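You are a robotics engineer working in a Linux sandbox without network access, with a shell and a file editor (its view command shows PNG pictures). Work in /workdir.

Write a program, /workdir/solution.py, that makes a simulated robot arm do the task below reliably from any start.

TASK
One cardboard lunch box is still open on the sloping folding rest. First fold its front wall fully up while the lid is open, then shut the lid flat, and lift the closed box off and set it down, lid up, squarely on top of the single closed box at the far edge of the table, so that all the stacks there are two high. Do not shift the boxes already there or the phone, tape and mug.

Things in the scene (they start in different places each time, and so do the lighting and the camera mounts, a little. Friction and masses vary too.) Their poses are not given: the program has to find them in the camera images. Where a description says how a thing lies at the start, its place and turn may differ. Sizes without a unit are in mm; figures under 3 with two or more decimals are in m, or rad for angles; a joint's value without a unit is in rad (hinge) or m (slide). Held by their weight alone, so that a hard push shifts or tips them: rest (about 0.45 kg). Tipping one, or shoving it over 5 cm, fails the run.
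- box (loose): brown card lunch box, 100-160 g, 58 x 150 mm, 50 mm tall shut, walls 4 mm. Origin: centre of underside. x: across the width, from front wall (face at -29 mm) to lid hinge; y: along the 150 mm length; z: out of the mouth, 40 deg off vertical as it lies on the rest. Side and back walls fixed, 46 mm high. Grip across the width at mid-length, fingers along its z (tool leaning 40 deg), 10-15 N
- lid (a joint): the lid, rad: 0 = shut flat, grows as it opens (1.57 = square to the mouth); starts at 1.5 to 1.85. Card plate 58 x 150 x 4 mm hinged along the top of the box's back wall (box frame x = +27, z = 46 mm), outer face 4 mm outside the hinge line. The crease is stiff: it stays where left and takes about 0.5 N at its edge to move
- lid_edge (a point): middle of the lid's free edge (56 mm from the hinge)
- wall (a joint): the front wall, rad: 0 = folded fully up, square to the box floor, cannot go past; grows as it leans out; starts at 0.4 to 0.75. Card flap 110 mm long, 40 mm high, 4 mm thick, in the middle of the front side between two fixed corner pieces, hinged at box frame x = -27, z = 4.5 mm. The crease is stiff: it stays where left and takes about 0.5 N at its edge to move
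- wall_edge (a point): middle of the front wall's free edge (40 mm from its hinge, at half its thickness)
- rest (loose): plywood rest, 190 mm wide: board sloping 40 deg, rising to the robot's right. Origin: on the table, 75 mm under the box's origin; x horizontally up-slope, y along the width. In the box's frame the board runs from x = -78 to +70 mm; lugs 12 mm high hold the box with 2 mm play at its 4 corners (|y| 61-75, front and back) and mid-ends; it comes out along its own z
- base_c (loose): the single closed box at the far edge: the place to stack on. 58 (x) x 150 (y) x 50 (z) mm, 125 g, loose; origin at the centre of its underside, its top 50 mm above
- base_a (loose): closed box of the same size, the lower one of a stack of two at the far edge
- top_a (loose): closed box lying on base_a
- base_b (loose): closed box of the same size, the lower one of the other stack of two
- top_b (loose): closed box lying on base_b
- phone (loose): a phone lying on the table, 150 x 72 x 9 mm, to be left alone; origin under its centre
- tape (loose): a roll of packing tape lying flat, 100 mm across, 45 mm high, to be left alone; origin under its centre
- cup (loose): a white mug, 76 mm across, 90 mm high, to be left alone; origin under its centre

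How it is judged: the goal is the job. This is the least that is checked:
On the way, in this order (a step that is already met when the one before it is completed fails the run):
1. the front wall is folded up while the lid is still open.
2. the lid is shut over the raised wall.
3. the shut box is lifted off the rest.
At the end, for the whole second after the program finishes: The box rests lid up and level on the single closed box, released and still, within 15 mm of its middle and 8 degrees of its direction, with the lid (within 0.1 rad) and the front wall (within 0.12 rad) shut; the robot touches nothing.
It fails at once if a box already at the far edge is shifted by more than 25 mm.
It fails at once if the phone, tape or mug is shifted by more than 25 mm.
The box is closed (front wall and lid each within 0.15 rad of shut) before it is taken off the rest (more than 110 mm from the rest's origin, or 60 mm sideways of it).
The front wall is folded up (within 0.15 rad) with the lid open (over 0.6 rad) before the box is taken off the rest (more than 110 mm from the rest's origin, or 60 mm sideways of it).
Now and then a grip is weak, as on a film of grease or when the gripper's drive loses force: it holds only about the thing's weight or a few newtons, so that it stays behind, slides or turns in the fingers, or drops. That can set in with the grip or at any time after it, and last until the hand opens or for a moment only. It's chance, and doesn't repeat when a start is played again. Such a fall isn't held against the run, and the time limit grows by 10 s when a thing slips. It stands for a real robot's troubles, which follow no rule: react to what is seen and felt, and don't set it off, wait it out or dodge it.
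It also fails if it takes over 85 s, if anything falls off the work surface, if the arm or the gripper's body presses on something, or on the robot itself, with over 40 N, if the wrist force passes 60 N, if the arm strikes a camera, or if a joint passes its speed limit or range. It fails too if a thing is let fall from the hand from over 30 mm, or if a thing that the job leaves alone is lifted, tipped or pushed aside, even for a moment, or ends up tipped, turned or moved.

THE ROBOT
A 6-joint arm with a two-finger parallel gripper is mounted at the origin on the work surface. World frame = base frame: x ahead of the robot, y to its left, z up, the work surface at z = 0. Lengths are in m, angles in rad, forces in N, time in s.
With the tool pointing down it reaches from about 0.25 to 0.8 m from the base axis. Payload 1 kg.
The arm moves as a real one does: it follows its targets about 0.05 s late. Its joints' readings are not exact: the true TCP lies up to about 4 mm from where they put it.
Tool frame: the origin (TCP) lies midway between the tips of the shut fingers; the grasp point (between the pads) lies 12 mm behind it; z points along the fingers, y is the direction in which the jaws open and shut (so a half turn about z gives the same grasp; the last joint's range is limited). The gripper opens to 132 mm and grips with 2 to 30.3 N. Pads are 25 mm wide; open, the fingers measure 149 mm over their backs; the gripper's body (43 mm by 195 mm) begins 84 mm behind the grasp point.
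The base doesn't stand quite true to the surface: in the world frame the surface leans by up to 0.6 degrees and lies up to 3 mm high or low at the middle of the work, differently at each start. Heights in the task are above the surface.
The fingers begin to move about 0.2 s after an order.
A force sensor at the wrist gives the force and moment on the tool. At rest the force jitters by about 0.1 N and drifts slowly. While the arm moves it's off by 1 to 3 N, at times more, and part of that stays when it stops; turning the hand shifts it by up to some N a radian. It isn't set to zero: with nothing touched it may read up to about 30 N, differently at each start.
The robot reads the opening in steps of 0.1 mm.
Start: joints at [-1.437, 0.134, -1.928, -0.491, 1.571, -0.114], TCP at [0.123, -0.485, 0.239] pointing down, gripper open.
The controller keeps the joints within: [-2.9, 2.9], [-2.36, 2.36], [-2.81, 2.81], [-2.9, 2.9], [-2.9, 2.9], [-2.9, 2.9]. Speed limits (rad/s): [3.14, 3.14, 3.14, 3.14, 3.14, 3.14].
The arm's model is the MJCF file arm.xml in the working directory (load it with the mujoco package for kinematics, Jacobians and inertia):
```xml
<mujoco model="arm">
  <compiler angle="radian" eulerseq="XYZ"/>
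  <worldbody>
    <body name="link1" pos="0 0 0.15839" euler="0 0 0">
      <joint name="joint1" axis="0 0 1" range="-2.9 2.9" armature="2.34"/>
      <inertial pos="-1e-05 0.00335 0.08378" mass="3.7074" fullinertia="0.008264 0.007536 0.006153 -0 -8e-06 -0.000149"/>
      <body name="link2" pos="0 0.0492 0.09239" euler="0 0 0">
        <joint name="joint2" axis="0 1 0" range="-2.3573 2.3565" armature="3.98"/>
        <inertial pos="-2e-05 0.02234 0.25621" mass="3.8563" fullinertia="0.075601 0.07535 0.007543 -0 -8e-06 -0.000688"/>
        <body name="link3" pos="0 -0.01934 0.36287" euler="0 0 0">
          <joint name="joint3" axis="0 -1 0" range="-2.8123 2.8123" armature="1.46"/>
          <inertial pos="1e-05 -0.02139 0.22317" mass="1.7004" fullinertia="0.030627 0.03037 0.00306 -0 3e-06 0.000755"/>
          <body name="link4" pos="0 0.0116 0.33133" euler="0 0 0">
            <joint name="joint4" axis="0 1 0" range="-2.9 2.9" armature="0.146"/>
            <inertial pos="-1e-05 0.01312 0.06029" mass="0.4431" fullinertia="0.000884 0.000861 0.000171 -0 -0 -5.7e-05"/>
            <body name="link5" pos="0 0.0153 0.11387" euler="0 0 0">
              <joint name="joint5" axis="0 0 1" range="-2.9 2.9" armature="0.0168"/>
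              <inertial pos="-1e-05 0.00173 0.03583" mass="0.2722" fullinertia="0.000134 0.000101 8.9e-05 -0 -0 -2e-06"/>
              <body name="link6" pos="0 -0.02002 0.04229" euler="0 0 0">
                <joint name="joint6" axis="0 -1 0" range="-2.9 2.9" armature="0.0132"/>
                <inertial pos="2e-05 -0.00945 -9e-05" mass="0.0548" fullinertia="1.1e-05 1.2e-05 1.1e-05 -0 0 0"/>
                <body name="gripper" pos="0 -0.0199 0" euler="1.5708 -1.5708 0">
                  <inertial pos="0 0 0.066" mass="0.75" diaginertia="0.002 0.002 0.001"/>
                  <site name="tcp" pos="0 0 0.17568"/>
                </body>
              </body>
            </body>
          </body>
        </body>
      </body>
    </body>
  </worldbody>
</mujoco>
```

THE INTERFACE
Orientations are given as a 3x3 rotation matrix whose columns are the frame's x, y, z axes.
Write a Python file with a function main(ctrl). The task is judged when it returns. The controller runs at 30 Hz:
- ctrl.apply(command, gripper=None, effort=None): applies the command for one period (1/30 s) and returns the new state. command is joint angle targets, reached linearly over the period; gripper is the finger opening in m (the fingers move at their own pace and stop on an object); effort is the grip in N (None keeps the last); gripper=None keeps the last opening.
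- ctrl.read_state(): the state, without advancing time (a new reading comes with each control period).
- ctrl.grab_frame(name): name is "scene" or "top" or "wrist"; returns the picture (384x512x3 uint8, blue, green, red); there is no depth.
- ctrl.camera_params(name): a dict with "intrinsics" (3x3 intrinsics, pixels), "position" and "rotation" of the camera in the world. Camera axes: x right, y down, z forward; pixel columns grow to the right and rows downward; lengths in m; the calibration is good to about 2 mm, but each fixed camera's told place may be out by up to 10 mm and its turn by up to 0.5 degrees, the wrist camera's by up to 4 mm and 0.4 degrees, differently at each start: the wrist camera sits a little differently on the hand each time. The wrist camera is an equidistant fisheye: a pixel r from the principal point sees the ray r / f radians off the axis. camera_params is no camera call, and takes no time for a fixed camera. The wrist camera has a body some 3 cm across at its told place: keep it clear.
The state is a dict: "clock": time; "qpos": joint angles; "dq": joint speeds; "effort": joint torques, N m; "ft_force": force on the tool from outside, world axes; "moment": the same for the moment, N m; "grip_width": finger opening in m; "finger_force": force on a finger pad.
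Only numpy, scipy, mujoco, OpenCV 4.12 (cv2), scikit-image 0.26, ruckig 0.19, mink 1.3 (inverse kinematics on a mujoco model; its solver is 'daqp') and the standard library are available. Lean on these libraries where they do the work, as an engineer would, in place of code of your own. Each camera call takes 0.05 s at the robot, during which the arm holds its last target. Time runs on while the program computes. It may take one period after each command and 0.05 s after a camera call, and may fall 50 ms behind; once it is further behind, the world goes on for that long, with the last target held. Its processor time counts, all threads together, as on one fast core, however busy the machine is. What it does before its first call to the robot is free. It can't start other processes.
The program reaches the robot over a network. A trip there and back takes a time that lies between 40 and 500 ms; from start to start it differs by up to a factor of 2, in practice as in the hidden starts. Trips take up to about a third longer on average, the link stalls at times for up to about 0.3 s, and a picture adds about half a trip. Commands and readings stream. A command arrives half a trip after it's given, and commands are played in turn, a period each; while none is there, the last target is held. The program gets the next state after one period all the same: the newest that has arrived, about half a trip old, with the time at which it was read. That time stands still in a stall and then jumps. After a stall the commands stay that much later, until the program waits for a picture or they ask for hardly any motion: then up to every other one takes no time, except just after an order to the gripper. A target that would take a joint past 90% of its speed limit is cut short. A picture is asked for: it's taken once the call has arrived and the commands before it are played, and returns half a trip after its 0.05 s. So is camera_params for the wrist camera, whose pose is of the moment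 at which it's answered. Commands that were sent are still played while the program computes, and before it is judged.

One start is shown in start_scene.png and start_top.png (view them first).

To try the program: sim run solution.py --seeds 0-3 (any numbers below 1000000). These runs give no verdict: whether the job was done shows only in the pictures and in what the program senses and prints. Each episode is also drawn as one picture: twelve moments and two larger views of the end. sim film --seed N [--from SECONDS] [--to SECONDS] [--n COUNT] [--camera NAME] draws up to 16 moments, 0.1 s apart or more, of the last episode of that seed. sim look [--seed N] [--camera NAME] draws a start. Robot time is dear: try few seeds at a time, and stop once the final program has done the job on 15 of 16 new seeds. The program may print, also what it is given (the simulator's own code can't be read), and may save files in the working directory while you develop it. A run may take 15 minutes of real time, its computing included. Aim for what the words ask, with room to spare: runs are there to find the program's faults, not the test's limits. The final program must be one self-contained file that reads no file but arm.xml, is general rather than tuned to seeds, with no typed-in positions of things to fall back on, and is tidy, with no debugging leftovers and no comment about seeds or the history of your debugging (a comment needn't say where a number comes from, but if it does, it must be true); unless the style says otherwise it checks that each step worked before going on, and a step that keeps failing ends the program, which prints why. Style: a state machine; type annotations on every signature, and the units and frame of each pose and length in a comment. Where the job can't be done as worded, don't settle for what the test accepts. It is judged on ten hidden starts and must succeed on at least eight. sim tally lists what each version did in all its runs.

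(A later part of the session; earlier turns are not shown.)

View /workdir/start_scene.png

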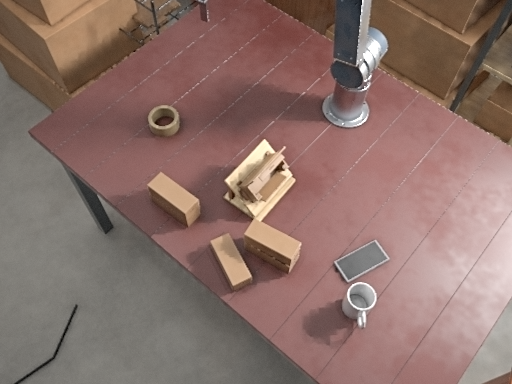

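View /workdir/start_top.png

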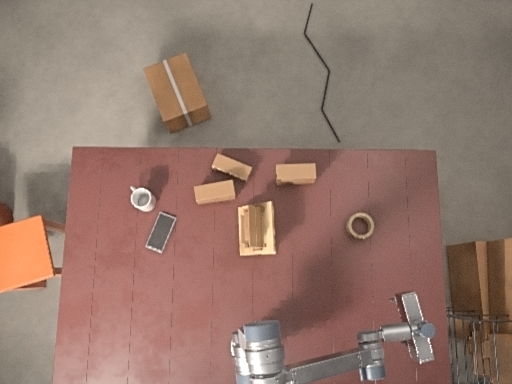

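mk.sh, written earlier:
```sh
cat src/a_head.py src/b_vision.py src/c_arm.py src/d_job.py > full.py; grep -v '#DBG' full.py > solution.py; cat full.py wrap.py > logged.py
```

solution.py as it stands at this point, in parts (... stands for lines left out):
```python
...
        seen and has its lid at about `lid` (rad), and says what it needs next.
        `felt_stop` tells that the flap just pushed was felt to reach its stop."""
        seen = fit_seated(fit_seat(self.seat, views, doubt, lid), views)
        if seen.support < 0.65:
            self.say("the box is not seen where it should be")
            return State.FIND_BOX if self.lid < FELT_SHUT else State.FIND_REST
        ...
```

```bash
cd /workdir; sed -i 's/seen.support < 0.65:/seen.support < 0.6:/' src/d_job.py; sh mk.sh; wc solution.py; awk 'length>110{print FILENAME": "FNR": "length}' solution.py; python -m pyflakes solution.py 2>&1 | head; sed -n 1,560p solution.py
```

```bash
cd /workdir; sed -n '561,$p' solution.py
```

```text
 1297  7660 64601 solution.py
solution.py: 259: 111
solution.py: 587: 112
solution.py: 588: 116
solution.py: 620: 124
solution.py: 649: 120
solution.py: 658: 119
solution.py: 722: 124
solution.py: 802: 117
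solution.py: 831: 115
solution.py: 943: 113
solution.py: 955: 114
solution.py: 1034: 112
solution.py: 1108: 113
solution.py: 1120: 116
solution.py: 1162: 115
solution.py: 1278: 114
solution.py: 1280: 112
"""Close the lunch box on the sloping rest and stack it on the single closed box.

Units are metres, radians, newtons and seconds. A pose is a 4x4 matrix; `a_b` names
the pose of frame b in frame a, and a pose without a prefix is in the world frame.
The box frame is that of the task: origin under its centre, x from the front wall to
the lid hinge, y along its length, z out of the mouth.
"""
from __future__ import annotations

import itertools
from dataclasses import dataclass
from enum import Enum, auto
from typing import Any, Callable, Iterable, Sequence

import cv2
import mink
import mujoco
import numpy as np
import ruckig
from scipy.interpolate import PchipInterpolator
from scipy.optimize import differential_evolution
from scipy.spatial.transform import Rotation

Array = np.ndarray
cv2.setNumThreads(1)

PERIOD = 1 / 30                                 # s, one control step

# The things: lengths in m, in the box frame.
HALF_WIDTH, HALF_LENGTH, HEIGHT = 0.029, 0.075, 0.050
CARD = 0.004                                    # thickness of the walls and the lid
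LID_HINGE = np.array([0.027, 0.0, 0.046])
WALL_HINGE = np.array([-0.027, 0.0, 0.0045])
SLOT_HEIGHT = 0.030                             # of the slot in each end wall
PLAY = 0.002                                    # between the box and each lug
SLOPE = np.radians(40.0)                        # rad, of the rest's board
SEAT_HEIGHT = 0.075                             # of the seated box's origin over the table
LID_AT_START = 1.68                             # rad, the middle of the range it starts in
MUG_HEIGHT = 0.090

# The gripper: lengths in m, in the tool frame.
FULL_OPENING = 0.132
GRASP_OPENING = 0.082                           # on the way to and from the box
FINGER_THICKNESS = 0.0085
BODY_ROW = 330                                  # px, the body hides the wrist picture below

GRIP_FORCE = 15.0                               # N
TOUCH_FORCE = 2.0                               # N, counts as firm contact
BUMP_FORCE = 8.0                                # N, counts as a collision while moving
TRAVEL_HEIGHT = 0.25                            # m, world z of the TCP between jobs
CARRY_HEIGHT = 0.145                            # m, world z of the carried box's underside
EASY_REACH = 0.71                               # m from the base axis, at the travel height
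CLEARANCE = 0.005                               # m, kept between the hand and other things
WALL_STOP_FORCE = 0.36                          # N on the pad sensor: more than the crease takes
SEEN_SHUT = 0.07                                # rad, wall or lid is shut if seen within it
FELT_SHUT = 0.15                                # rad, the same once its stop has been felt
LID_OPEN = 0.6                                  # rad, the lid counts as open beyond it

# The tool over a box: fingers along the box's -z, jaws across its width.
BOX_TOOL = np.array([[0.0, 1, 0, 0], [1, 0, 0, 0], [0, 0, -1, 0], [0, 0, 0, 1]])


class Failure(Exception):
    """The job cannot go on; the message says why."""


# --------------------------------------------------------------------------- geometry

def shift(x: float = 0.0, y: float = 0.0, z: float = 0.0) -> Array:
    """A pure translation, m."""
    pose = np.eye(4)
    pose[:3, 3] = x, y, z
    return pose


def turn(x: float = 0.0, y: float = 0.0, z: float = 0.0) -> Array:
    """A pure rotation, given as a rotation vector, rad."""
    pose = np.eye(4)
    pose[:3, :3] = cv2.Rodrigues(np.array([x, y, z], float))[0]
    return pose


def inverse(pose: Array) -> Array:
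    return np.linalg.inv(pose)


def transform(pose: Array, points: Array) -> Array:
    """Points (m) of the pose's own frame, expressed in its parent frame."""
    return points @ pose[:3, :3].T + pose[:3, 3]


def nudged(pose: Array, step: Array) -> Array:
    """The pose moved by step[:3] (m) and turned about its origin by step[3:6] (rad),
    both along the axes of its parent frame."""
    moved = turn(*step[3:6]) @ pose
    moved[:3, 3] = pose[:3, 3] + step[:3]
    return moved


def angle_between(first: Array, second: Array) -> float:
    """The rotation (rad) from one pose to another."""
    return float(Rotation.from_matrix(first[:3, :3].T @ second[:3, :3]).magnitude())


def heading(pose: Array) -> float:
    """The turn (rad) about the world's z of a pose whose y axis is about level."""
    return float(np.arctan2(-pose[0, 1], pose[1, 1]))


@dataclass
class Block:
    """A cuboid between the corners `low` and `high` (m) of the frame `pose`."""
    pose: Array
    low: Sequence[float]
    high: Sequence[float]
    weight: float = 1.0         # of its edges in a fit; 0 if it only hides things

    def edge_points(self, spacing: float) -> tuple[Array, Array]:
        """Points `spacing` (m) apart along its edges and their directions, own frame."""
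        points, directions = [np.empty((0, 3))], [np.empty((0, 3))]
        for axis in range(3):
            length = self.high[axis] - self.low[axis]
            count = int(length / spacing)
            if count < 2:
                continue
            others = [other for other in range(3) if other != axis]
            for corner in itertools.product(*[(self.low[k], self.high[k]) for k in others]):
                edge = np.empty((count, 3))
                edge[:, others] = corner
                edge[:, axis] = self.low[axis] + length * (np.arange(count) + 0.5) / count
                points.append(edge)
                directions.append(np.tile(np.eye(3)[axis], (count, 1)))
        return np.vstack(points), np.vstack(directions)

    def distance(self, points: Array) -> Array:
        """How far (m) world points lie outside it; negative inside."""
        local = transform(inverse(self.pose), points)
        beyond = np.maximum(np.array(self.low) - local, local - np.array(self.high))
        return np.linalg.norm(np.maximum(beyond, 0), axis=-1) + np.minimum(beyond.max(-1), 0)

    def hides(self, points: Array, eye: Array, margin: Array | float) -> Array:
        """Which points it hides from the eye (all world, m) when grown by margin (m)."""
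        own = inverse(self.pose)
        start = transform(own, points).T
        ray = transform(own, eye)[:, None] - start + 1e-12
        first = (np.array(self.low)[:, None] - margin - start) / ray
        second = (np.array(self.high)[:, None] + margin - start) / ray
        enter, leave = np.minimum(first, second).max(0), np.maximum(first, second).min(0)
        return (leave > np.maximum(enter, 0.0)) & (enter < 1.0)


def closed_box(pose: Array, height: float = HEIGHT, weight: float = 1.0) -> Block:
    """A shut box, or a stack of that height (m), with its box frame at `pose`."""
    return Block(pose, (-HALF_WIDTH, -HALF_LENGTH, 0.0), (HALF_WIDTH, HALF_LENGTH, height), weight)


def rest_blocks(seat: Array, weight: float = 1.0) -> list[Block]:
    """Board and foot plate; `seat` is the box frame of a box centred between the lugs."""
    foot = seat @ turn(y=SLOPE) @ shift(z=-SEAT_HEIGHT)
    return [Block(seat, (-0.078, -0.095, -0.008), (0.070, 0.095, 0.0), weight),
            Block(foot, (-0.066, -0.095, 0.0), (0.066, 0.095, 0.008), 0.0)]


def tray_blocks(box: Array, weight: float = 1.0) -> list[Block]:
    """The fixed parts of the box: floor, back wall, side walls and corner pieces."""
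    x, y, z = HALF_WIDTH, HALF_LENGTH, HEIGHT - CARD
    return [Block(box, (-x, -y, 0.0), (x, y, CARD), 0.0),
            Block(box, (x - CARD, CARD - y, 0.0), (x, y - CARD, z), weight),
            Block(box, (-x, y - CARD, 0.0), (x, y, z), weight),
            Block(box, (-x, -y, 0.0), (x, CARD - y, z), weight),
            Block(box, (-x, 0.056, 0.0), (CARD - x, y - CARD, z), weight),
            Block(box, (-x, CARD - y, 0.0), (CARD - x, -0.056, z), weight)]


def wall_blocks(box: Array, angle: float) -> list[Block]:
    """The front wall, leaning out by `angle` (rad)."""
    hinge = box @ shift(*WALL_HINGE) @ turn(y=-angle)
    return [Block(hinge, (-CARD / 2, -0.055, 0.0), (CARD / 2, 0.055, 0.040))]


def lid_blocks(box: Array, angle: float, weight: float = 1.0) -> list[Block]:
    """The lid, open by `angle` (rad), and the tuck flap under it."""
    hinge = box @ shift(*LID_HINGE) @ turn(y=angle)
    return [Block(hinge, (-0.056, -HALF_LENGTH, 0.0), (0.002, HALF_LENGTH, CARD), weight),
            Block(hinge, (-0.050, -0.052, -0.019), (-0.0495, 0.052, 0.0), weight)]


def lid_face(box: Array, angle: float = 0.0) -> Block:
    """The outer face of the lid, open by `angle` (rad): all that shows well of a shut box."""
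    hinge = box @ shift(*LID_HINGE) @ turn(y=angle)
    return Block(hinge, (-0.056, -HALF_LENGTH, CARD - 5e-4), (0.002, HALF_LENGTH, CARD))


def finger_blocks(tool: Array, opening: float, weight: float = 0.0) -> list[Block]:
    """Pads and fingers of the tool at `tool`, `opening` (m) apart."""
    blocks = []
    for side in (0.0, np.pi):
        face = tool @ turn(z=side) @ shift(y=opening / 2)
        blocks += [Block(face, (-0.011, 0.0, -0.052), (0.011, 0.0032, -0.0024), weight),
                   Block(face, (-0.0114, 0.0032, -0.096), (0.0114, FINGER_THICKNESS, 0.0), 0.0)]
    return blocks


def body_blocks(tool: Array, opening: float) -> list[Block]:
    """The gripper's body and the carriages of its fingers, `opening` (m) apart."""
    span = opening / 2 + 0.030
    return [Block(tool, (-0.0215, -0.0975, -0.170), (0.0215, 0.0975, -0.096)),
            Block(tool, (-0.018, -span, -0.096), (0.018, span, -0.086))]


def gap(parts: Sequence[Block], things: Sequence[Block]) -> float:
    """The least distance (m) from the parts to the things or the table (world frame);
    negative if they overlap."""
    def outline(blocks: Sequence[Block]) -> Array:
        return np.vstack([transform(block.pose, block.edge_points(0.004)[0]) for block in blocks])

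    own, other = outline(parts), outline(things)
    return float(min(own[:, 2].min(), *[block.distance(own).min() for block in things],
                     *[block.distance(other).min() for block in parts]))


# ----------------------------------------------------------------------------- vision

@dataclass
class View:
    """A picture and where it was taken from."""
    image: Array                # blue, green, red
    camera: Array               # pose, world frame
    intrinsics: Array           # px
    fisheye: bool = False
    screens: Sequence[Block] = ()       # parts of the robot that hide things, world frame

    def __post_init__(self) -> None:
        smooth = cv2.GaussianBlur(self.image.astype(np.float32), (0, 0), 0.7)
        self.colours = cv2.cvtColor(smooth / 255, cv2.COLOR_BGR2Lab)
        self.channels = cv2.split(smooth + 1)

    def brown(self) -> Array:
        """1 on card and plywood, 0 on the table and the floor, lit or in shadow."""
        blue, green, red = self.channels
        return np.clip(((green - blue) / red - 0.09) / 0.06, 0, 1)

    def hue(self) -> Array:
        """About 0 on the table, 0.45 on card and 0.7 on plywood; NaN in glare and on grey."""
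        blue, green, red = self.channels
        return (green - blue) / np.where((red - blue > 25) & (red < 240), red - blue, np.nan)

    def bare_table(self) -> Array:
        """True on the red table top."""
        _, green, red = self.channels
        return (green < 0.87 * red) & (self.brown() < 0.5)

    def over_table(self) -> Array:
        """1 inside the table's outline, grown by 12 px for things that stand at its edge."""
        bare = cv2.morphologyEx(self.bare_table().astype(np.uint8), cv2.MORPH_OPEN, np.ones((7, 7)))
        contours, _ = cv2.findContours(bare, cv2.RETR_EXTERNAL, cv2.CHAIN_APPROX_SIMPLE)
        if not contours:
            raise Failure("the top camera does not show the table")
        inside = cv2.fillConvexPoly(np.zeros_like(bare), cv2.convexHull(max(contours, key=cv2.contourArea)), 1)
        return cv2.dilate(inside, np.ones((25, 25)))

    def project(self, points: Array) -> Array:
        """Pixels (column, row) of world points (m)."""
        local = (points - self.camera[:3, 3]) @ self.camera[:3, :3]
        if self.fisheye:
            radius = np.hypot(local[..., 0], local[..., 1]) + 1e-12
            scale = np.arctan2(radius, local[..., 2]) / radius
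        else:
            scale = 1 / local[..., 2]
        return local[..., :2] * scale[..., None] * self.intrinsics[0, 0] + self.intrinsics[:2, 2]

    def covers(self, pixels: Array) -> Array:
        rows, columns = self.image.shape[:2]
        limit = np.array([columns - 4, BODY_ROW if self.fisheye else rows - 4])
        return ((pixels > 3) & (pixels < limit)).all(-1)


def sample(image: Array, pixels: Array) -> Array:
    """The image's values at a 2-D array of pixels (column, row)."""
    return cv2.remap(image, pixels.astype(np.float32), None, cv2.INTER_LINEAR,
                     borderMode=cv2.BORDER_REPLICATE)


Model = Callable[[Array], list[Block]]          # parameters -> blocks in the world frame


class EdgeScan:
    """How strong the pictures' edges are across the visible edges of some blocks."""

    STEP = 0.5                                  # px between samples across an edge

    def __init__(self, blocks: list[Block], views: Sequence[View], reach: float,
                 spacing: float = 0.005) -> None:
        """Scans `reach` (px) to either side, at points `spacing` (m) apart."""
        self.views = views
        self.offsets = np.arange(-reach, reach + self.STEP / 2, self.STEP)
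        edges = {k: block.edge_points(spacing) for k, block in enumerate(blocks) if block.weight}
        self.local = {k: points for k, (points, _) in edges.items()}
        owner = np.concatenate([np.full(len(points), k) for k, points in self.local.items()])
        along = np.vstack([ways @ blocks[k].pose[:3, :3].T for k, (_, ways) in edges.items()])
        points = self._points(blocks)
        self.seen, self.normals, strengths = [], [], [np.empty((0, len(self.offsets)))]
        for view in views:
            pixels = view.project(points)
            tangent = view.project(points + 1e-3 * along) - pixels
            length = np.linalg.norm(tangent, axis=1)
            seen = view.covers(pixels) & (length > 0.15 * length.max())
            for k, block in enumerate([*blocks, *view.screens]):
                margin = np.where(owner[seen] == k, -2e-4, 2e-4)
                seen[seen] = ~block.hides(points[seen], view.camera[:3, 3], margin)
            tangent = tangent[seen] / length[seen, None]
            normal = tangent[:, ::-1] * (1, -1)
            self.seen.append(seen)
            self.normals.append(normal)
            if seen.any():
                strengths.append(self._profiles(view, pixels[seen], tangent, normal))
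        self.strength = np.vstack(strengths)
        self.weights = np.concatenate([[blocks[k].weight for k in owner[s]] for s in self.seen])

    def _points(self, blocks: list[Block]) -> Array:
        return np.vstack([transform(blocks[k].pose, points) for k, points in self.local.items()])

    def _profiles(self, view: View, pixels: Array, tangent: Array, normal: Array) -> Array:
        """Edge strength (0 to 1) along each normal, thinned towards its peaks."""
        across = np.arange(-3, len(self.offsets) + 3) * self.STEP + self.offsets[0]
        line = pixels[:, None] + across[:, None] * normal[:, None]
        colours = sum(sample(view.colours, line + k * tangent[:, None]) for k in (-1.5, 0, 1.5)) / 3
        slope = np.linalg.norm(colours[:, 2:] - colours[:, :-2], axis=2)
        peak = np.maximum(slope[:, 2:-2] - 0.4 * (slope[:, 4:] + slope[:, :-4]), 0)
        return peak / (peak + 1.0)

    def across(self, blocks: list[Block]) -> Array:
        """Where the blocks' edge points lie along the scanned normals, px."""
        points = self._points(blocks)
        return np.concatenate([(view.project(points[seen]) * normal).sum(1) for view, seen, normal
                               in zip(self.views, self.seen, self.normals)])

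    def jacobian(self, model: Model, params: Array) -> Array:
        """Pixels along each normal per unit of each parameter."""
        base = self.across(model(params))
        return np.stack([(self.across(model(params + 1e-4 * unit)) - base) / 1e-4
                         for unit in np.eye(len(params))], axis=1)

    def _hits(self) -> Array:
        return self.strength[:, np.abs(self.offsets) <= 1.0].max(1)

    def support(self) -> float:
        """The mean edge strength (0 to 1) within a pixel of the blocks' edges."""
        return float(self._hits() @ self.weights / max(self.weights.sum(), 10.0))

    def evidence(self) -> float:
        """Edge points found in the pictures less those missing from them."""
        return float((self._hits() - 0.5) @ self.weights)


def search(model: Model, params: Array, span: Sequence[float], views: Sequence[View],
           reach: float, spacing: float = 0.007) -> Array:
    """The parameters within +-span of `params` whose edges match the pictures best."""
    scan = EdgeScan(model(params), views, reach, spacing)
    if len(scan.strength) < 10:
        return params
    free = np.flatnonzero(span)
    jacobian = scan.jacobian(model, params)[:, free] / scan.STEP
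    strength = cv2.GaussianBlur(scan.strength, (0, 1), reach / 10) * scan.weights[:, None]
    strength[:, [0, -1]] = 0
    rows, last = np.arange(len(strength))[:, None], strength.shape[1] - 1

    def cost(steps: Array) -> Array:
        columns = np.clip(jacobian @ steps + last / 2 + 0.5, 0, last).astype(int)
        return -strength[rows, columns].sum(0)

    best = differential_evolution(cost, [(-span[k], span[k]) for k in free], strategy="rand1bin",
                                  popsize=40, maxiter=40, tol=0.02, recombination=0.9,
                                  mutation=(0.3, 0.8), polish=False, vectorized=True,
                                  updating="deferred", rng=0)
    found = params.copy()
    found[free] += best.x
    return found


def refine(model: Model, params: Array, expected: Array, spread: Sequence[float],
           views: Sequence[View], spacing: float = 0.005) -> tuple[Array, float]:
    """Snaps the model's edges to the nearest edges in the pictures, given that the
    parameters lie within about `spread` of `expected`. Returns them and their support."""
    spread = np.asarray(spread)
    for reach in (4.0, 2.5, 2.0):
        scan = EdgeScan(model(params), views, reach, spacing)
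        if len(scan.strength) < 10:
            return params, 0.0
        jacobian = scan.jacobian(model, params) * spread
        nearest = (scan.strength * np.exp(-0.5 * (scan.offsets / reach) ** 2)).argmax(1)
        around = scan.strength * (np.abs(scan.offsets - scan.offsets[nearest, None]) <= 1.0)
        target = (around * scan.offsets).sum(1) / (around.sum(1) + 1e-9)
        trust = 0.5 * scan.weights * around.max(1)
        system = np.vstack([jacobian * trust[:, None], np.eye(len(params))])
        wanted = np.concatenate([target * trust, (expected - params) / spread])
        weights = np.ones(len(wanted))
        for _ in range(5):                      # Cauchy weights discount stray edges
            step = np.linalg.lstsq(system * weights[:, None], wanted * weights, rcond=None)[0]
            weights[:len(target)] = 1 / np.hypot(1, (jacobian @ step - target) / 0.7)
        params = params + step * spread
    return params, EdgeScan(model(params), views, 1.0).support()


def best_angle(model: Callable[[float], list[Block]], angles: Iterable[float],
               views: Sequence[View]) -> float:
    """The hinge angle (rad) at which the model's edges match the pictures best."""
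    return max(angles, key=lambda angle: EdgeScan(model(angle), views, 1.0, 0.008).evidence())


def find_camera_mount(images: Sequence[Array], told: Array, intrinsics: Array,
                      opening: float) -> tuple[Array, float]:
    """The wrist camera's pose in the tool frame, corrected from the `told` one by where
    the pads appear when `opening` (m) apart, and the support for it."""
    views = [View(image, told, intrinsics, True) for image in images]

    def model(offset: Array) -> list[Block]:
        return finger_blocks(shift(*-offset), opening, 1.0)

    offset = search(model, np.zeros(3), [0.005] * 3, views, 12.0, spacing=0.003)
    offset, support = refine(model, offset, np.zeros(3), [0.003] * 3, views, spacing=0.002)
    return shift(*offset) @ told, support


class Plan:
    """A map of a picture's pixels, laid out on a level plane of the world."""

    CELL = 0.004                                # m

    def __init__(self, view: View, pixels: Array, height: float) -> None:
        """`height` (m) is the plane's over the table; it spans what the arm can reach."""
        x, y = np.meshgrid(np.arange(0.16, 0.88, self.CELL), np.arange(-0.6, 0.6, self.CELL))
        self.points = np.dstack([x, y, np.full_like(x, height)])
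        self.values = sample(pixels.astype(np.float32), view.project(self.points))

    def inside(self, pose: Array, half_x: float, half_y: float) -> Array:
        """The cells in a rectangle of these half sizes (m) about a level pose (world frame)."""
        return (np.abs(transform(inverse(pose), self.points)[..., :2]) < (half_x, half_y)).all(-1)

    def take(self, half_x: float, half_y: float, headings: Iterable[float]) -> tuple[Array, float]:
        """Finds and removes the best rectangle of these half sizes (m). Returns its pose
        on the table (world frame) and how well it is filled and set off (up to 1)."""
        cells = int(np.hypot(half_x, half_y) / self.CELL) + 4
        grid = np.stack(np.meshgrid(*[np.arange(-cells, cells + 1) * self.CELL] * 2), -1)
        best_pose, best_score = np.eye(4), -np.inf
        for angle in headings:
            outside = (np.abs(grid @ turn(z=angle)[:2, :2]) - (half_x, half_y)).max(-1)
            inner, ring = outside <= 0, (outside > 0.003) & (outside < 0.014)
            kernel = (inner / inner.sum() - 0.5 * ring / ring.sum()).astype(np.float32)
            scores = cv2.filter2D(self.values, -1, kernel, borderType=cv2.BORDER_CONSTANT)
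            _, score, _, (column, row) = cv2.minMaxLoc(scores)
            if score > best_score:
                best_pose, best_score = shift(*self.points[row, column, :2]) @ turn(z=angle), score
        self.values[self.inside(best_pose, half_x + 0.004, half_y + 0.004)] = 0
        return best_pose, best_score


@dataclass
class Closed:
    """A closed box, or a stack of them."""
    pose: Array                 # box frame of the lowest box, world frame
    height: float               # m
    support: float


@dataclass
class Seated:
    """The lunch box on the rest."""
    seat: Array                 # box frame of a box centred between the lugs, world frame
    box: Array                  # box frame, world frame
    wall: float                 # rad
    lid: float                  # rad
    support: float


def rough_layout(top: View) -> tuple[Array, list[Array]]:
    """The seat and the three piles' box frames (world frame), to about 2 cm."""
    plan = Plan(top, top.brown() * top.over_table(), SEAT_HEIGHT)
    rest, score = plan.take(0.068, 0.098, np.radians(np.arange(-140, -39, 2.5)))
    piles = [plan.take(0.033, 0.076, np.radians(np.arange(-60, 61, 4))) for _ in range(3)]
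    if min(score, *[filled for _, filled in piles]) < 0.45:
        raise Failure("the top camera does not show the rest and three piles of boxes")
    return rest @ shift(z=SEAT_HEIGHT) @ turn(y=-SLOPE), [pose for pose, _ in piles]


def find_mug(top: View) -> Block:
    """A block (world frame) around the mug, which is known by its white rim, with room for
    its handle and the camera's error."""
    plan = Plan(top, top.channels[0], MUG_HEIGHT)
    radius = np.hypot(*np.meshgrid(*[np.arange(-13, 14) * plan.CELL] * 2))
    rim, beside = np.abs(radius - 0.036) < 0.003, np.abs(np.abs(radius - 0.036) - 0.011) < 0.003
    scores = cv2.filter2D(plan.values, -1, (rim / rim.sum() - beside / beside.sum()).astype(np.float32))
    pose = shift(*plan.points.reshape(-1, 3)[scores.argmax(), :2])
    return Block(pose, (-0.07, -0.07, 0.0), (0.07, 0.07, MUG_HEIGHT), 0.0)


def find_free_place(top: View, near: Array) -> Array:
    """The middle (m, world x and y) of the bare patch of table closest to `near` that has
    room for the box and for the hand leaning along the world's y beside it."""
    plan = Plan(top, cv2.medianBlur(top.bare_table().astype(np.uint8), 5), 0.02)
    handy = (plan.points[..., 0] > 0.26) & (plan.points[..., 0] < 0.55)
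    for size_x, size_y in ((0.24, 0.40), (0.22, 0.36), (0.20, 0.33)):
        patch = np.ones((round(size_y / plan.CELL), round(size_x / plan.CELL)), np.uint8)
        free = cv2.erode((plan.values > 0.5).astype(np.uint8), patch, borderValue=0) > 0
        places = plan.points[free & handy][:, :2]
        if len(places):
            return places[np.linalg.norm(places - near, axis=1).argmin()]
    raise Failure("there is no free place on the table to set the box down")


def spot_new_box(before: View, after: View) -> list[Array]:
    """Where on the table (world frame, to about 2 cm) the top camera now shows a box that
    it did not show before. Empty if there is none, as when it lies on something brown."""
    plan = Plan(after, after.brown() * before.over_table(), HEIGHT)
    known = cv2.dilate(Plan(before, before.brown(), HEIGHT).values, np.ones((3, 3)))
    plan.values *= 1 - 0.7 * known              # part of it may lie over another thing
    pose, score = plan.take(0.031, 0.075, np.radians(np.arange(-90, 90, 5)))
    return [pose] if score > 0.36 else []


def pixel_reach(length: float, point: Array, views: Sequence[View]) -> float:
    """How far (px) to scan for edges that may be `length` (m) off near a world point."""
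    return 7 + round(max(1.3 * length * view.intrinsics[0, 0] / np.linalg.norm(view.camera[:3, 3] - point)
                         for view in views))


def fit_closed(guess: Array, span: Sequence[float], views: Sequence[View],
               height: float = HEIGHT, screens: Sequence[Block] = ()) -> Closed:
    """A closed box or stack of this height (m) near `guess` (world frame). `span` is how
    far it may be shifted (m) along and turned (rad) about each of its own axes."""
    centre = guess @ shift(z=height / 2)

    def placed(step: Array) -> Array:
        return centre @ nudged(np.eye(4), step) @ shift(z=-height / 2)

    def model(step: Array) -> list[Block]:
        return [closed_box(placed(step), height), *screens]

    span = np.asarray(span, float)
    step = search(model, np.zeros(6), span, views, pixel_reach(span[:3].max(), centre[:3, 3], views))
    spread = np.maximum(span / 2, [0.001] * 3 + [0.005] * 3)
    step, support = refine(model, step, np.zeros(6), spread, views)
    return Closed(placed(step), height, support)


def fit_pile(guess: Array, height: float, views: Sequence[View], doubt: float) -> Closed:
    """A level pile of this height (m) within `doubt` (m) of `guess` (world frame)."""
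    return fit_closed(guess, [doubt, doubt, 0.006, 0, 0, 0.14], views, height)


def fit_fallen(spot: Array, views: Sequence[View], things: Sequence[Block]) -> Array | None:
    """The pose (world frame) of the closed box lying any way up near the level pose `spot`,
    on or against the known `things`; None if it is not there. Its lid may be on either side."""
    level = [(0.0, 0.0), (0.0, np.pi / 2)]                              # pitch and roll, rad
    rolled = [(0.0, side * roll) for roll in (0.7, 0.35, 1.15) for side in (1, -1)]
    propped = [(side * pitch, roll) for pitch in (0.3, 0.65) for side in (1, -1) for roll in (0.0, np.pi / 2)]
    best = Closed(spot, HEIGHT, 0.0)
    for tilts, raised in [(level, 0.0), (level, HEIGHT), (rolled, 0.0), (propped, 0.0), (level, 2 * HEIGHT),
                          (rolled, 0.06), (rolled, 0.03), (propped, 0.035), (propped, 0.07), (rolled, 0.09)]:
        for pitch, roll in tilts:
```

```text
            tilt = turn(x=pitch) @ turn(y=roll)
            centre = np.abs(tilt[2, :3]) @ (HALF_WIDTH, HALF_LENGTH, HEIGHT / 2) + raised
            guess = spot @ shift(z=centre) @ tilt @ shift(z=-HEIGHT / 2)
            if tilts is level:
                span = np.abs(np.kron(np.eye(2), tilt[:3, :3].T)) @ (0.03, 0.035, 0.006, 0, 0, 0.25)
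            else:
                span = (0.03, 0.04, 0.02, 0.2, 0.22, 0.25)
            found = fit_closed(guess, np.round(span, 6), views, screens=things)
            middle = transform(found.pose, np.array([0, 0, HEIGHT / 2]))
            if (found.support > best.support and min(thing.distance(middle) for thing in things) > 0.015
                    and abs(gap([closed_box(found.pose)], things)) < 0.006):
                best = found
        if best.support > 0.75:
            break
    return best.pose if best.support > 0.62 else None


def slot_contrast(box: Array, views: Sequence[View], things: Sequence[Block]) -> float:
    """How plainly (grey levels) the box's ends show their slots where they would be if
    the box frame is `box` (world frame); the slots lie nearer to the lid than to the floor."""
    x, z = np.meshgrid(np.linspace(-0.007, 0.007, 15), SLOT_HEIGHT + np.linspace(-0.005, 0.005, 21))
    contrasts = [0.0]
    for view, side in itertools.product(views, (1, -1)):
        eye = view.camera[:3, 3]
        points = transform(box, np.dstack([x, np.full_like(x, side * HALF_LENGTH), z]))
        pixels = view.project(points)
        hidden = any(block.hides(points.reshape(-1, 3), eye, 0.001).any() for block in (*things, *view.screens))
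        if side * transform(inverse(box), eye)[1] > HALF_LENGTH + 0.03 and view.covers(pixels).all() and not hidden:
            patch = sample(view.channels[1], pixels)
            contrasts.append(float(np.abs(patch - np.median(patch, axis=0))[5:-5].max(0).mean()))
    return max(contrasts)


def fit_held(tool_box: Array, view: View, tool: Array) -> Closed:
    """The box between the pads of the tool at `tool` (world frame), last known at `tool_box`
    (tool frame). It can slide and turn only in the pads' plane; only its lid shows well."""
    def placed(step: Array) -> Array:
        return tool @ nudged(shift(z=-0.020), step) @ shift(z=0.020) @ tool_box

    def model(step: Array) -> list[Block]:
        return [lid_face(placed(step))]

    hue = view.hue()
    x, y = np.meshgrid(np.linspace(-0.022, 0.022, 7), np.linspace(-0.07, 0.07, 29))

    def fit(start: Array) -> tuple[Closed, float]:
        """The nearest fit and its merit: its support, less for a lid that is not all one colour."""
        step, support = refine(model, start, start, [0.008, 0.001, 0.008, 0.01, 0.1, 0.01], [view], 0.003)
        pixels = view.project(transform(placed(step), np.dstack([x, y, np.full_like(x, HEIGHT)])))
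        hues = sample(hue, pixels)[view.covers(pixels)]
        hues = hues[np.isfinite(hues)]
        stray = np.mean(np.abs(hues - np.median(hues)) > 0.12) if len(hues) else 0.0
        return Closed(placed(step), HEIGHT, support), support - min(2 * stray, 0.15)

    best, merit = fit(np.zeros(6))
    merit += 0.08                               # it takes a clearly better fit to say that it moved
    for pitch in (0.0, 0.25, -0.25, 0.5, -0.5):
        if merit > 0.82:
            break
        other = fit(search(model, np.array([0, 0, 0.010, 0, pitch, 0]), [0.025, 0, 0.015, 0, 0.15, 0], [view], 65.0, 0.003))
        if other[1] > merit:
            best, merit = other
    return best


def fit_seat(guess: Array, views: Sequence[View], doubt: float, lid: float) -> Array:
    """The seat (world frame) within `doubt` (m) of `guess`, with the lid at about `lid` (rad)."""
    def model(step: Array) -> list[Block]:
        seat = nudged(guess, step)
        box = seat @ shift(x=-PLAY)
        if lid > LID_OPEN:
            return rest_blocks(seat) + tray_blocks(box) + lid_blocks(box, lid, 0.0)
        return [*rest_blocks(seat), *tray_blocks(box, 0.0), lid_face(box, lid)]

    step = search(model, np.zeros(6), [doubt, doubt, 0.006, 0, 0, 0.1], views,
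                  pixel_reach(doubt, guess[:3, 3], views))
    step, _ = refine(model, step, np.zeros(6), [0.01, 0.01, 0.002, 0.004, 0.004, 0.05], views)
    return nudged(guess, step)


def fit_seated(seat: Array, views: Sequence[View]) -> Seated:
    """Rest, box, wall and lid together, from a seat (world frame) good to about 2 mm.
    Under a lid that is not open the wall cannot be seen, and is given as 0."""
    box = seat @ shift(x=-PLAY)
    tray = tray_blocks(box)
    lid = best_angle(lambda angle: tray + lid_blocks(box, angle), np.arange(0, 2.1, 0.035), views)
    is_open = lid > LID_OPEN
    body = tray + lid_blocks(box, lid)
    wall = best_angle(lambda angle: body + wall_blocks(box, angle), np.arange(0, 1.2, 0.035), views) if is_open else 0.0

    def poses(params: Array) -> tuple[Array, Array]:
        moved = nudged(seat, params[:6])
        return moved, moved @ shift(*params[6:8]) @ turn(z=params[8])

    def model(params: Array) -> list[Block]:
        moved, held = poses(params)
        if is_open:
            return rest_blocks(moved) + tray_blocks(held) + wall_blocks(held, params[9]) + lid_blocks(held, params[10])
        return [*rest_blocks(moved), *tray_blocks(held, 0.0), lid_face(held, params[10])]

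    start = np.array([0, 0, 0, 0, 0, 0, -PLAY, 0, 0, wall, lid], float)
    spread = [0.003, 0.003, 0.002, 0.004, 0.004, 0.02, 0.0015, 0.0015, 0.008, 0.1, 0.1]
    params, support = refine(model, start, start, spread, views)
    return Seated(*poses(params), params[9], params[10], support)


# ------------------------------------------------------------------------------ robot

def camera_pose(params: dict[str, Array]) -> Array:
    """A camera's told pose, world frame."""
    pose = shift(*params["position"])
    pose[:3, :3] = params["rotation"]
    return pose


def profile(start: Array, end: Array, speed: float, acceleration: float) -> list[Array]:
    """Jerk-limited positions from rest to rest, one for each control period."""
    count = len(start)
    limits = ruckig.InputParameter(count)
    limits.current_position, limits.target_position = list(start), list(end)
    limits.max_velocity, limits.max_acceleration = [speed] * count, [acceleration] * count
    limits.max_jerk = [8 * acceleration] * count
    limits.synchronization = ruckig.Synchronization.Phase
    trajectory = ruckig.Trajectory(count)
    ruckig.Ruckig(count).calculate(limits, trajectory)
    steps = max(int(np.ceil(trajectory.duration / PERIOD)), 1)
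    return [np.array(trajectory.at_time(trajectory.duration * (k + 1) / steps)[0]) for k in range(steps)]


class Robot:
    """The arm, its gripper and the cameras. All poses are of the TCP, world frame."""

    JOINT_LIMITS = np.array([2.9, 2.36, 2.81, 2.9, 2.9, 2.9]) - 0.05       # rad
    JOINT_SPEED = 2.0                                                       # rad/s

    def __init__(self, ctrl: Any) -> None:
        self.configuration = mink.Configuration(mujoco.MjModel.from_xml_path("arm.xml"))
        self.task = mink.FrameTask("tcp", "site", 1.0, 0.3, lm_damping=1e-3)
        self.ctrl = ctrl
        self.state = ctrl.read_state()
        self.target = np.array(self.state["qpos"], float)       # rad, the last one commanded
        self.opening, self.effort = FULL_OPENING, 10.0          # m and N, as last ordered
        wrist = ctrl.camera_params("wrist")
        self.intrinsics = np.array(wrist["intrinsics"])
        self.mount = inverse(self.tool()) @ camera_pose(wrist)  # wrist camera, tool frame

    def forward(self, joints: Array) -> Array:
        self.configuration.update(joints)
        return self.configuration.get_transform_frame_to_world("tcp", "site").as_matrix()

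    def solve(self, pose: Array, seed: Array) -> Array:
        """Joint angles (rad) near `seed` that put the tool at `pose`."""
        self.configuration.update(seed)
        self.task.set_target(mink.SE3.from_matrix(pose))
        for _ in range(60):
            step = mink.solve_ik(self.configuration, [self.task], 1.0, "daqp", 1e-6)
            largest = np.abs(step).max()
            self.configuration.integrate_inplace(step * min(1.0, 0.3 / (largest + 1e-12)), 1.0)
            if largest < 1e-3:
                break
        joints = self.configuration.q.copy()
        if np.linalg.norm(self.task.compute_error(self.configuration)) > 1e-3 or (np.abs(joints) > self.JOINT_LIMITS).any():
            raise Failure(f"the arm cannot reach {np.round(pose[:3, 3], 3)}")
        return joints

    def tool(self) -> Array:
        """Where the joints' readings put the tool."""
        return self.forward(np.array(self.state["qpos"]))

    def goal(self) -> Array:
        """Where the last command puts the tool."""
        return self.forward(self.target)

    def grip(self, opening: float, effort: float = 10.0) -> None:
        """Orders an opening (m) and a grip (N), sent with the next command."""
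        self.opening, self.effort = opening, effort

    def step(self, joints: Array) -> None:
        self.target = joints
        self.state = self.ctrl.apply(joints, gripper=self.opening, effort=self.effort)

    def wait(self, done: Callable[[], bool], seconds: float) -> bool:
        """Holds still until `done`, for at most `seconds`; returns whether it came true."""
        for _ in range(round(seconds / PERIOD)):
            if done():
                return True
            self.step(self.target)
        return done()

    def settle(self) -> None:
        """Waits until the readings show the arm at rest on its target."""
        self.wait(lambda: np.abs(self.state["qpos"] - self.target).max() < 0.005
                  and np.abs(self.state["dq"]).max() < 0.012, 1.5)

    def await_opening(self) -> None:
        if not self.wait(lambda: abs(self.state["grip_width"] - self.opening) < 0.002, 3.0):
            raise Failure("the fingers do not reach the opening asked of them")

    def swing(self, pose: Array) -> None:
        """Moves through free space in joint coordinates."""
        seed = self.target.copy()
        seed[0] = np.arctan2(pose[1, 3], pose[0, 3])
        seed[5] = 0.0
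        for joints in profile(self.target, self.solve(pose, seed), 1.5, 3.0):
            self.step(joints)

    def move(self, poses: Sequence[Array], speed: float = 0.25, spin: float = 1.3,
             stop: Callable[[], bool] | None = None) -> bool:
        """Moves smoothly through the poses at about `speed` (m/s) and `spin` (rad/s).
        Halts and returns False as soon as `stop` is true."""
        poses = [self.goal(), *poses]
        first = Rotation.from_matrix(poses[0][:3, :3])
        knots = np.array([[*pose[:3, 3], *(Rotation.from_matrix(pose[:3, :3]) * first.inv()).as_rotvec()]
                          for pose in poses])
        legs = np.diff(knots, axis=0)
        times = np.cumsum([0, *np.maximum(np.linalg.norm(legs[:, :3], axis=1) / speed,
                                          np.linalg.norm(legs[:, 3:], axis=1) / spin) + 1e-3])
        curve = PchipInterpolator(times, knots)

        def joint_path(pace: float) -> Array:
            path = [self.target]
            for (time,) in profile(times[:1], times[-1:], pace, 3.0 * pace):
                point = curve(time)
                pose = shift(*point[:3])
                pose[:3, :3] = (Rotation.from_rotvec(point[3:]) * first).as_matrix()
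                path.append(self.solve(pose, path[-1]))
            return np.array(path)

        path = joint_path(1.0)
        fastest = np.abs(np.diff(path, axis=0)).max() / PERIOD
        if fastest > self.JOINT_SPEED:
            path = joint_path(self.JOINT_SPEED / fastest)
        for joints in path[1:]:
            if stop is not None and stop():
                return False
            self.step(joints)
        return True

    def approach(self, poses: Sequence[Array], speed: float) -> bool:
        """Like `move`, but halts and returns False if the tool runs into something."""
        free = self.force()
        return self.move(poses, speed, stop=lambda: bool(np.linalg.norm(self.state["ft_force"] - free) > BUMP_FORCE))

    def force(self) -> Array:
        """The wrist force (N, world axes, not zeroed), averaged while holding still."""
        readings = []
        for _ in range(4):
            self.step(self.target)
            readings.append(self.state["ft_force"])
        return np.mean(readings, axis=0)

    def touch(self, direction: Array, travel: float) -> bool:
        """Creeps along a unit `direction` (world) for at most `travel` (m) until the
        tool meets something firm; returns whether it did."""
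        self.settle()
        free = self.force()

        def pressed() -> bool:
            return bool((free - self.state["ft_force"]) @ direction > TOUCH_FORCE)

        self.move([shift(*direction * travel) @ self.goal()], speed=0.005, stop=pressed)
        return self.wait(pressed, 0.7)

    def look(self) -> View:
        """A wrist picture, taken with the arm at rest."""
        for _ in range(5):
            self.step(self.target)
        image = self.ctrl.grab_frame("wrist")
        self.step(self.target)
        tool = self.tool()
        return View(image, tool @ self.mount, self.intrinsics, True, finger_blocks(tool, self.state["grip_width"]))

    def fixed_view(self, name: str) -> View:
        params = self.ctrl.camera_params(name)
        return View(self.ctrl.grab_frame(name), camera_pose(params), np.array(params["intrinsics"]))


# -------------------------------------------------------------------------------- job

def over(box: Array, x: float = 0.0, y: float = 0.0, z: float = 0.0) -> Array:
    """The tool (world frame) square to a box, its TCP at x, y, z (m) of the box frame."""
    return box @ shift(x, y, z) @ BOX_TOOL


def within_reach(pose: Array) -> Array:
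    """The pose (world frame), drawn in towards the base axis if it lies far out."""
    excess = max(0.0, 1 - EASY_REACH / np.hypot(*pose[:2, 3]))
    return shift(*-excess * pose[:2, 3]) @ pose


def at_height(pose: Array, height: float) -> Array:
    """The pose (world frame) moved straight up or down to this z (m)."""
    return shift(z=height - pose[2, 3]) @ pose


def facing_out(box: Array, like: Array) -> Array:
    """A closed box's pose or its half turn about its z (world frame): the one more like
    `like`, unless the last joint lacks the range for it."""
    def cost(pose: Array) -> float:
        outward = turn(z=np.arctan2(pose[1, 3], pose[0, 3]) - np.pi / 2)
        return angle_between(pose, like) + np.pi * (angle_between(pose, outward) > 2.4)

    return min((box, box @ turn(z=np.pi)), key=cost)


class State(Enum):
    SURVEY = auto()
    FIND_BASE = auto()
    FIND_REST = auto()
    FOLD_WALL = auto()
    SHUT_LID = auto()
    GRASP = auto()
    TEST_GRIP = auto()
    CARRY = auto()
    PLACE = auto()
    CHECK_STACK = auto()
    SET_ASIDE = auto()
    FIND_BOX = auto()
< truncated lines 319-452 >
...obot
        robot.grip(next((opening for opening in (GRASP_OPENING, 0.072)
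                         if self.room(robot.goal(), opening) > CLEARANCE), 0.066))
        robot.await_opening()
        robot.move([robot.goal() @ shift(z=-0.05)], 0.12)

    # ---- states

    def survey(self) -> State:
        """Finds the rest and the piles, and calibrates the wrist camera on the fingers."""
        robot = self.robot
        first_image = robot.look().image
        self.seat, guesses = rough_layout(self.first_top)
        places = np.array([guess[:2, 3] for guess in guesses])
        x, y = (places.min(0) + places.max(0)) / 2
        robot.swing(over(shift(x - 0.06, y, 0.30) @ turn(y=-0.15) @ turn(z=-np.pi / 2)))
        view = robot.look()
        robot.mount, support = find_camera_mount([first_image, view.image], robot.mount, robot.intrinsics,
                                                 robot.state["grip_width"])
        if support < 0.45:
            raise Failure("the wrist camera does not show the fingers")
        view.camera = robot.tool() @ robot.mount
        fits = [[fit_pile(guess, height, [view], 0.03) for height in (HEIGHT, 2 * HEIGHT)] for guess in guesses]
        fits.sort(key=lambda pair: pair[1].support - pair[0].support)
        self.piles = [fits[0][0], fits[1][1], fits[2][1]]
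        return State.FIND_BASE

    def find_base(self) -> State:
        """Confirms and measures the single box, with the tool turned as for placing."""
        guess = at_height(facing_out(self.piles[0].pose, self.seat), 0.0)
        self.robot.move([within_reach(over(guess, y=-0.03, z=0.21))], 0.35, 1.5)
        view = self.robot.look()
        single, double = (fit_pile(guess, height, [view], 0.025) for height in (HEIGHT, 2 * HEIGHT))
        if single.support > max(double.support, 0.6):
            self.piles[0] = single
            return State.FIND_REST
        self.piles = [*self.piles[1:], double]
        return State.FIND_BASE

    def find_rest(self) -> State:
        """Looks into the open box from two places."""
        self.robot.grip(FULL_OPENING)
        self.travel(over(self.seat, 0.01, -0.04, 0.16))
        views = [self.robot.look()]
        self.seat = fit_seat(self.seat, views, 0.03, LID_AT_START)
        self.robot.move([over(self.seat, -0.025, -0.035, 0.135)])
        views.append(self.robot.look())
        return self.inspect(views, 0.008, LID_AT_START)

    def fold_wall(self) -> State:
        """Pushes the wall up with the lower pad, the open jaws astride the whole box."""
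        robot = self.robot

        def pad_at(angle: float, ahead: float, overlap: float) -> Array:
            """The tool (world frame) with its pad `ahead` (m) of the top edge of the wall at
            `angle` (rad), and its fingertip `overlap` (m) below that edge."""
            x, _, z = transform(shift(*WALL_HINGE) @ turn(y=-angle), np.array([-CARD / 2, 0, 0.040]))
            return over(self.box, x + ahead + FULL_OPENING / 2, 0, z - overlap)

        middle = pad_at(self.wall, -0.008, 0.010)
        start, _ = self.roomy((middle @ shift(x=along) @ turn(y=tilt), FULL_OPENING) for along, tilt
                              in ((0, 0), (-0.02, 0), (0.02, 0), (-0.04, 0), (-0.04, 0.22), (0.04, 0)))
        aside = inverse(middle) @ start
        robot.grip(FULL_OPENING)
        robot.move([pad_at(self.wall, -0.008, -0.085) @ aside])
        robot.await_opening()
        felt_stop = False
        if robot.approach([start], 0.15):
            # The pad rises a little faster than the edge, so that its friction helps to lift
            # it; pushed straight, it would jam on the edge and shove the rest.
            arc = [pad_at(self.wall * left, 0.0, 0.008 + 0.001 * left) for left in np.linspace(0.9, 0, 6)]
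            robot.move([pose @ aside for pose in (*arc, pad_at(0, 1.5 * PLAY, 0.008))], 0.02)
            felt_stop = robot.wait(lambda: robot.state["finger_force"] > WALL_STOP_FORCE, 0.8)
            robot.settle()
            self.say("the wall is felt at its stop" if felt_stop else "the wall's stop is not felt")
            robot.move([pad_at(0, -0.008, 0.008) @ aside], 0.06)
        robot.move([robot.goal() @ shift(z=-0.085), over(self.box, 0.015, -0.035, 0.135)], 0.2)
        return self.inspect([robot.look()], 0.012, self.lid, felt_stop)

    def shut_lid(self) -> State:
        """Sweeps the lid down with the shut fingertips, and presses it until it is firm."""
        robot = self.robot

        def tips_at(angle: float) -> Array:
            """The tool (world frame) with its tips on the outside of the lid at `angle` (rad).
            They slide towards the hinge as it shuts, which holds the box down."""
            radius = 0.043 + 0.003 * angle
            x, _, z = transform(shift(*LID_HINGE) @ turn(y=angle), np.array([-radius, 0, CARD]))
            return over(self.box, x + FINGER_THICKNESS, 0, z)

        behind = 0.056 * max(0.0, self.lid + 0.18 - np.pi / 2)
        start = tips_at(min(self.lid + 0.25, np.pi / 2)) @ shift(y=behind)
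        robot.grip(0.0)
        robot.move([start @ shift(z=-0.032)])
        robot.await_opening()
        robot.move([start], 0.1)
        robot.move([tips_at(angle) for angle in np.linspace(np.clip(self.lid, 0.13, np.pi / 2), 0.12, 12)], 0.04)
        firm = robot.touch(-self.box[:3, 2], 0.010)
        felt = ((inverse(self.box) @ robot.tool())[2, 3] - HEIGHT) / 0.043      # rad
        self.say(f"the lid is firm at {felt:.2f} rad" if firm else "the lid is not felt to be firm")
        robot.move([robot.goal() @ shift(z=-0.015)], 0.1)
        return self.look_at_shut_box(firm and felt < 0.11)

    def grasp(self) -> State:
        """Grips the box across its width, as deep as there is room for."""
        robot = self.robot
        # On the rest the box lies against the lower lugs and can give way only upwards.
        box = self.box @ shift(x=PLAY) if self.on_rest else self.box
        pose, opening = self.roomy((over(box, 0, along, tip), opening) for along, opening, tip in itertools.product(
            (0.0, -0.02, 0.02, -0.04, 0.04), (GRASP_OPENING, 0.070), (0.016, 0.023, 0.030)))
        robot.grip(opening)
        robot.move([pose @ shift(z=-0.09 if self.has_fallen else -0.055)])
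        robot.await_opening()
        if robot.approach([pose], 0.12):
            self.close_fingers()
            self.tool_box = inverse(pose) @ box
            held = self.measure_grip() is not None
            width = robot.state["grip_width"]
            self.say(f"gripped {width * 1000:.1f} mm with {robot.state['finger_force']:.1f} N")
            if not held:
                return State.FIND_BOX
            # The full width and no more shows that the front wall is home.
            if abs(width - 2 * HALF_WIDTH) < 0.003 and not self.grip_is_weak():
                return State.TEST_GRIP
        self.let_go()
        return self.look_at_shut_box()

    def test_grip(self) -> State:
        """Raises the box by less than the lugs' height and sees whether it comes along."""
        robot = self.robot
        robot.move([robot.goal() @ shift(z=-0.009)], 0.03)
        moved = self.measure_grip()
        if moved is not None and moved < 0.005 and not self.grip_is_weak():
            return State.CARRY
        self.say("the grip does not hold: gripping afresh")
        robot.touch(robot.goal()[:3, 2], 0.008)
        self.let_go()
        return self.look_at_shut_box()

    def carry(self) -> State:
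        """Draws the box out, levels it and takes it over the rest and the stacks to the base."""
        robot = self.robot
        held = robot.goal() @ self.tool_box
        target = self.target(held, 0.012)
        self.on_rest = False
        path = [target @ shift(z=0.040)]
        if np.linalg.norm(held[:2, 3] - target[:2, 3]) > 0.03:
            clear = held @ shift(z=0.020)
            level = shift(*clear[:2, 3], CARRY_HEIGHT) @ turn(z=heading(held))
            path = [clear, level, at_height(target, CARRY_HEIGHT), *path]
        arrived = robot.move([self.holding_pose(pose) for pose in path], 0.2, 1.1, stop=lambda: not self.holding())
        return State.PLACE if arrived else State.FIND_BOX

    def place(self) -> State:
        """Lowers the box, allowing for how it lies in the hand, until it bears on the base."""
        robot = self.robot
        moved = self.measure_grip()
        if moved is None:
            return State.FIND_BOX
        if np.isinf(moved):
            return State.SET_ASIDE
        target = self.target(robot.goal() @ self.tool_box, 0.004)
        if moved > 0.006:
            self.say(f"the box moved {moved * 1000:.0f} mm in the hand")
            robot.move([self.holding_pose(target @ shift(z=0.025))], 0.1, 0.6)
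        if robot.approach([self.holding_pose(target @ shift(z=0.004))], 0.07):
            if not robot.touch(-target[:3, 2], 0.012):
                self.say("the box is not felt to land")
        self.let_go()
        return State.CHECK_STACK

    def check_stack(self) -> State:
        """Measures the box on the base; a fall may have loosened its lid, so presses that."""
        robot = self.robot
        top = facing_out(self.piles[0].pose, robot.goal() @ BOX_TOOL) @ shift(z=HEIGHT)
        robot.move([within_reach(over(top, -0.02, -0.03, 0.15))])
        seen = fit_pile(top, HEIGHT, [robot.look()], 0.025)
        error = inverse(top) @ seen.pose
        if seen.support < 0.7 or abs(error[2, 3]) > 0.008:
            self.say("the box is not seen on the base")
            return State.FIND_BOX
        off, turned = np.hypot(*error[:2, 3]), abs(heading(error))
        self.say(f"the box is {off * 1000:.1f} mm and {np.degrees(turned):.1f} degrees off the base")
        self.box = seen.pose
        if off > 0.008 or turned > np.radians(4):
            return State.GRASP
        if self.has_fallen:
            robot.grip(0.0)
            robot.await_opening()
            robot.move([over(self.box, z=HEIGHT + 0.02), over(self.box, z=HEIGHT + 0.006)], 0.1)
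            robot.touch(-self.box[:3, 2], 0.010)
            robot.move([over(self.box, z=HEIGHT + 0.05)], 0.1)
        return State.DONE

    def set_aside(self) -> State:
        """Feels a box that is badly held down onto a free place, to pick it up again."""
        robot = self.robot
        place = find_free_place(self.first_top, robot.goal()[:2, 3])
        self.travel(over(shift(*place) @ turn(z=-np.pi / 2), z=0.17))
        robot.approach([at_height(robot.goal(), 0.012)], 0.03)
        self.let_go()
        return State.FIND_BOX

    def find_box(self) -> State:
        """Finds a box that has left the hand, first with the top camera, then from close by."""
        robot = self.robot
        self.on_rest, self.has_fallen = False, True
        lost_at = robot.goal()[:3, 3]
        robot.move([within_reach(at_height(robot.goal(), TRAVEL_HEIGHT + 0.03))])
        robot.grip(FULL_OPENING)
        robot.swing(self.home)
        brown_things = [pile.pose for pile in self.piles] + [at_height(self.seat @ turn(y=SLOPE), 0.0)]
        brown_things.sort(key=lambda pose: np.linalg.norm(pose[:2, 3] - lost_at[:2]))
        for spot in spot_new_box(self.first_top, robot.fixed_view("top")) + brown_things[:2]:
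            spot = facing_out(spot, turn(z=-np.pi / 2))
            robot.swing(within_reach(over(spot, -0.03, -0.05, TRAVEL_HEIGHT)))
            following = self.measure_fallen(spot, TRAVEL_HEIGHT - 0.03, lost_at)
            if following is not State.FIND_BOX:
                return following
        raise Failure("the box has left the hand and cannot be found")

    def measure_fallen(self, spot: Array, height: float, came_from: Array) -> State:
        """Measures the box near the level pose `spot`, from where the tool is and from beyond
        the box's end with the TCP at `height` (m). `came_from` (m) is a point it fell away
        from; all in the world frame."""
        views = [self.robot.look()]
        self.robot.move([within_reach(over(spot, 0.02, 0.08, height))])
        views.append(self.robot.look())
        things = self.things()
        box = fit_fallen(spot, views, things)
        if box is None:
            return State.FIND_BOX

        def lid_side_score(pose: Array) -> float:
            """Unless the slots tell otherwise, the lid is up or faces the way the box rolled."""
            away = pose[:2, 3] + pose[:2, 2] * HEIGHT / 2 - came_from[:2]
            return slot_contrast(pose, views, things) + 3 * pose[2, 2] + 0.3 * np.sign(pose[:2, 2] @ away)

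        self.box = max((box, box @ shift(z=HEIGHT) @ turn(y=np.pi)), key=lid_side_score)
        if self.box[2, 2] > np.cos(0.9):
            self.box = facing_out(self.box, spot)
            return State.GRASP
        if abs(self.box[2, 0]) > np.cos(0.9):
            return State.RIGHT_BOX
        raise Failure("the box has fallen on its lid or its end, and cannot be righted")

    def right_box(self) -> State:
        """Takes a box that lies on its side to a free place, and tips it over onto its floor."""
        robot = self.robot
        # The frame of the box as it lies: origin at its centre, z up, x through lid and floor.
        centre = self.box @ shift(z=HEIGHT / 2)
        lying = facing_out(centre @ turn(y=np.sign(centre[2, 0]) * np.pi / 2), robot.goal() @ BOX_TOOL)
        lid_side = np.sign(lying[:3, 0] @ self.box[:3, 2])
        pose, opening = self.roomy((over(lying, 0, along, HALF_WIDTH - 0.018), opening) for along, opening
                                   in itertools.product((0.0, -0.02, 0.02, -0.04, 0.04), (0.072, 0.062)))
        robot.grip(opening)
        robot.move([pose @ shift(z=-0.10)])
        robot.await_opening()
        if not robot.approach([pose], 0.12):
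            return State.FIND_BOX
        self.close_fingers()
        held = inverse(lying) @ pose

        lean = np.radians(52)   # well past the angle at which it balances on its edge
        x, y = find_free_place(self.first_top, lying[:2, 3])
        place = shift(x, y - lid_side * 0.09) @ turn(z=-np.pi / 2)
        tipped = place @ shift(z=HALF_WIDTH * np.cos(lean) + HEIGHT / 2 * np.sin(lean)) @ turn(y=-lid_side * lean)
        high = CARRY_HEIGHT + HALF_WIDTH
        path = [at_height(lying, high), at_height(place, high), shift(z=0.05) @ tipped, shift(z=0.007) @ tipped]
        if not robot.move([step @ held for step in path], 0.25, stop=lambda: not self.holding()):
            return State.FIND_BOX
        robot.touch(np.array([0.0, 0.0, -1.0]), 0.014)
        robot.grip(HEIGHT + 0.016)
        robot.await_opening()
        robot.move([robot.goal() @ shift(z=-0.045)], 0.06)
        robot.grip(FULL_OPENING)
        spot = place @ shift(x=-lid_side * 0.028)
        robot.move([shift(z=0.07) @ robot.goal(), over(spot, 0.0, -0.04, 0.19)])
        return self.measure_fallen(spot, 0.17, place[:3, 3])


def main(ctrl: Any) -> None:
    try:
        Job(Robot(ctrl)).run()
    except Failure as failure:
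        print(f"Giving up: {failure}")
```

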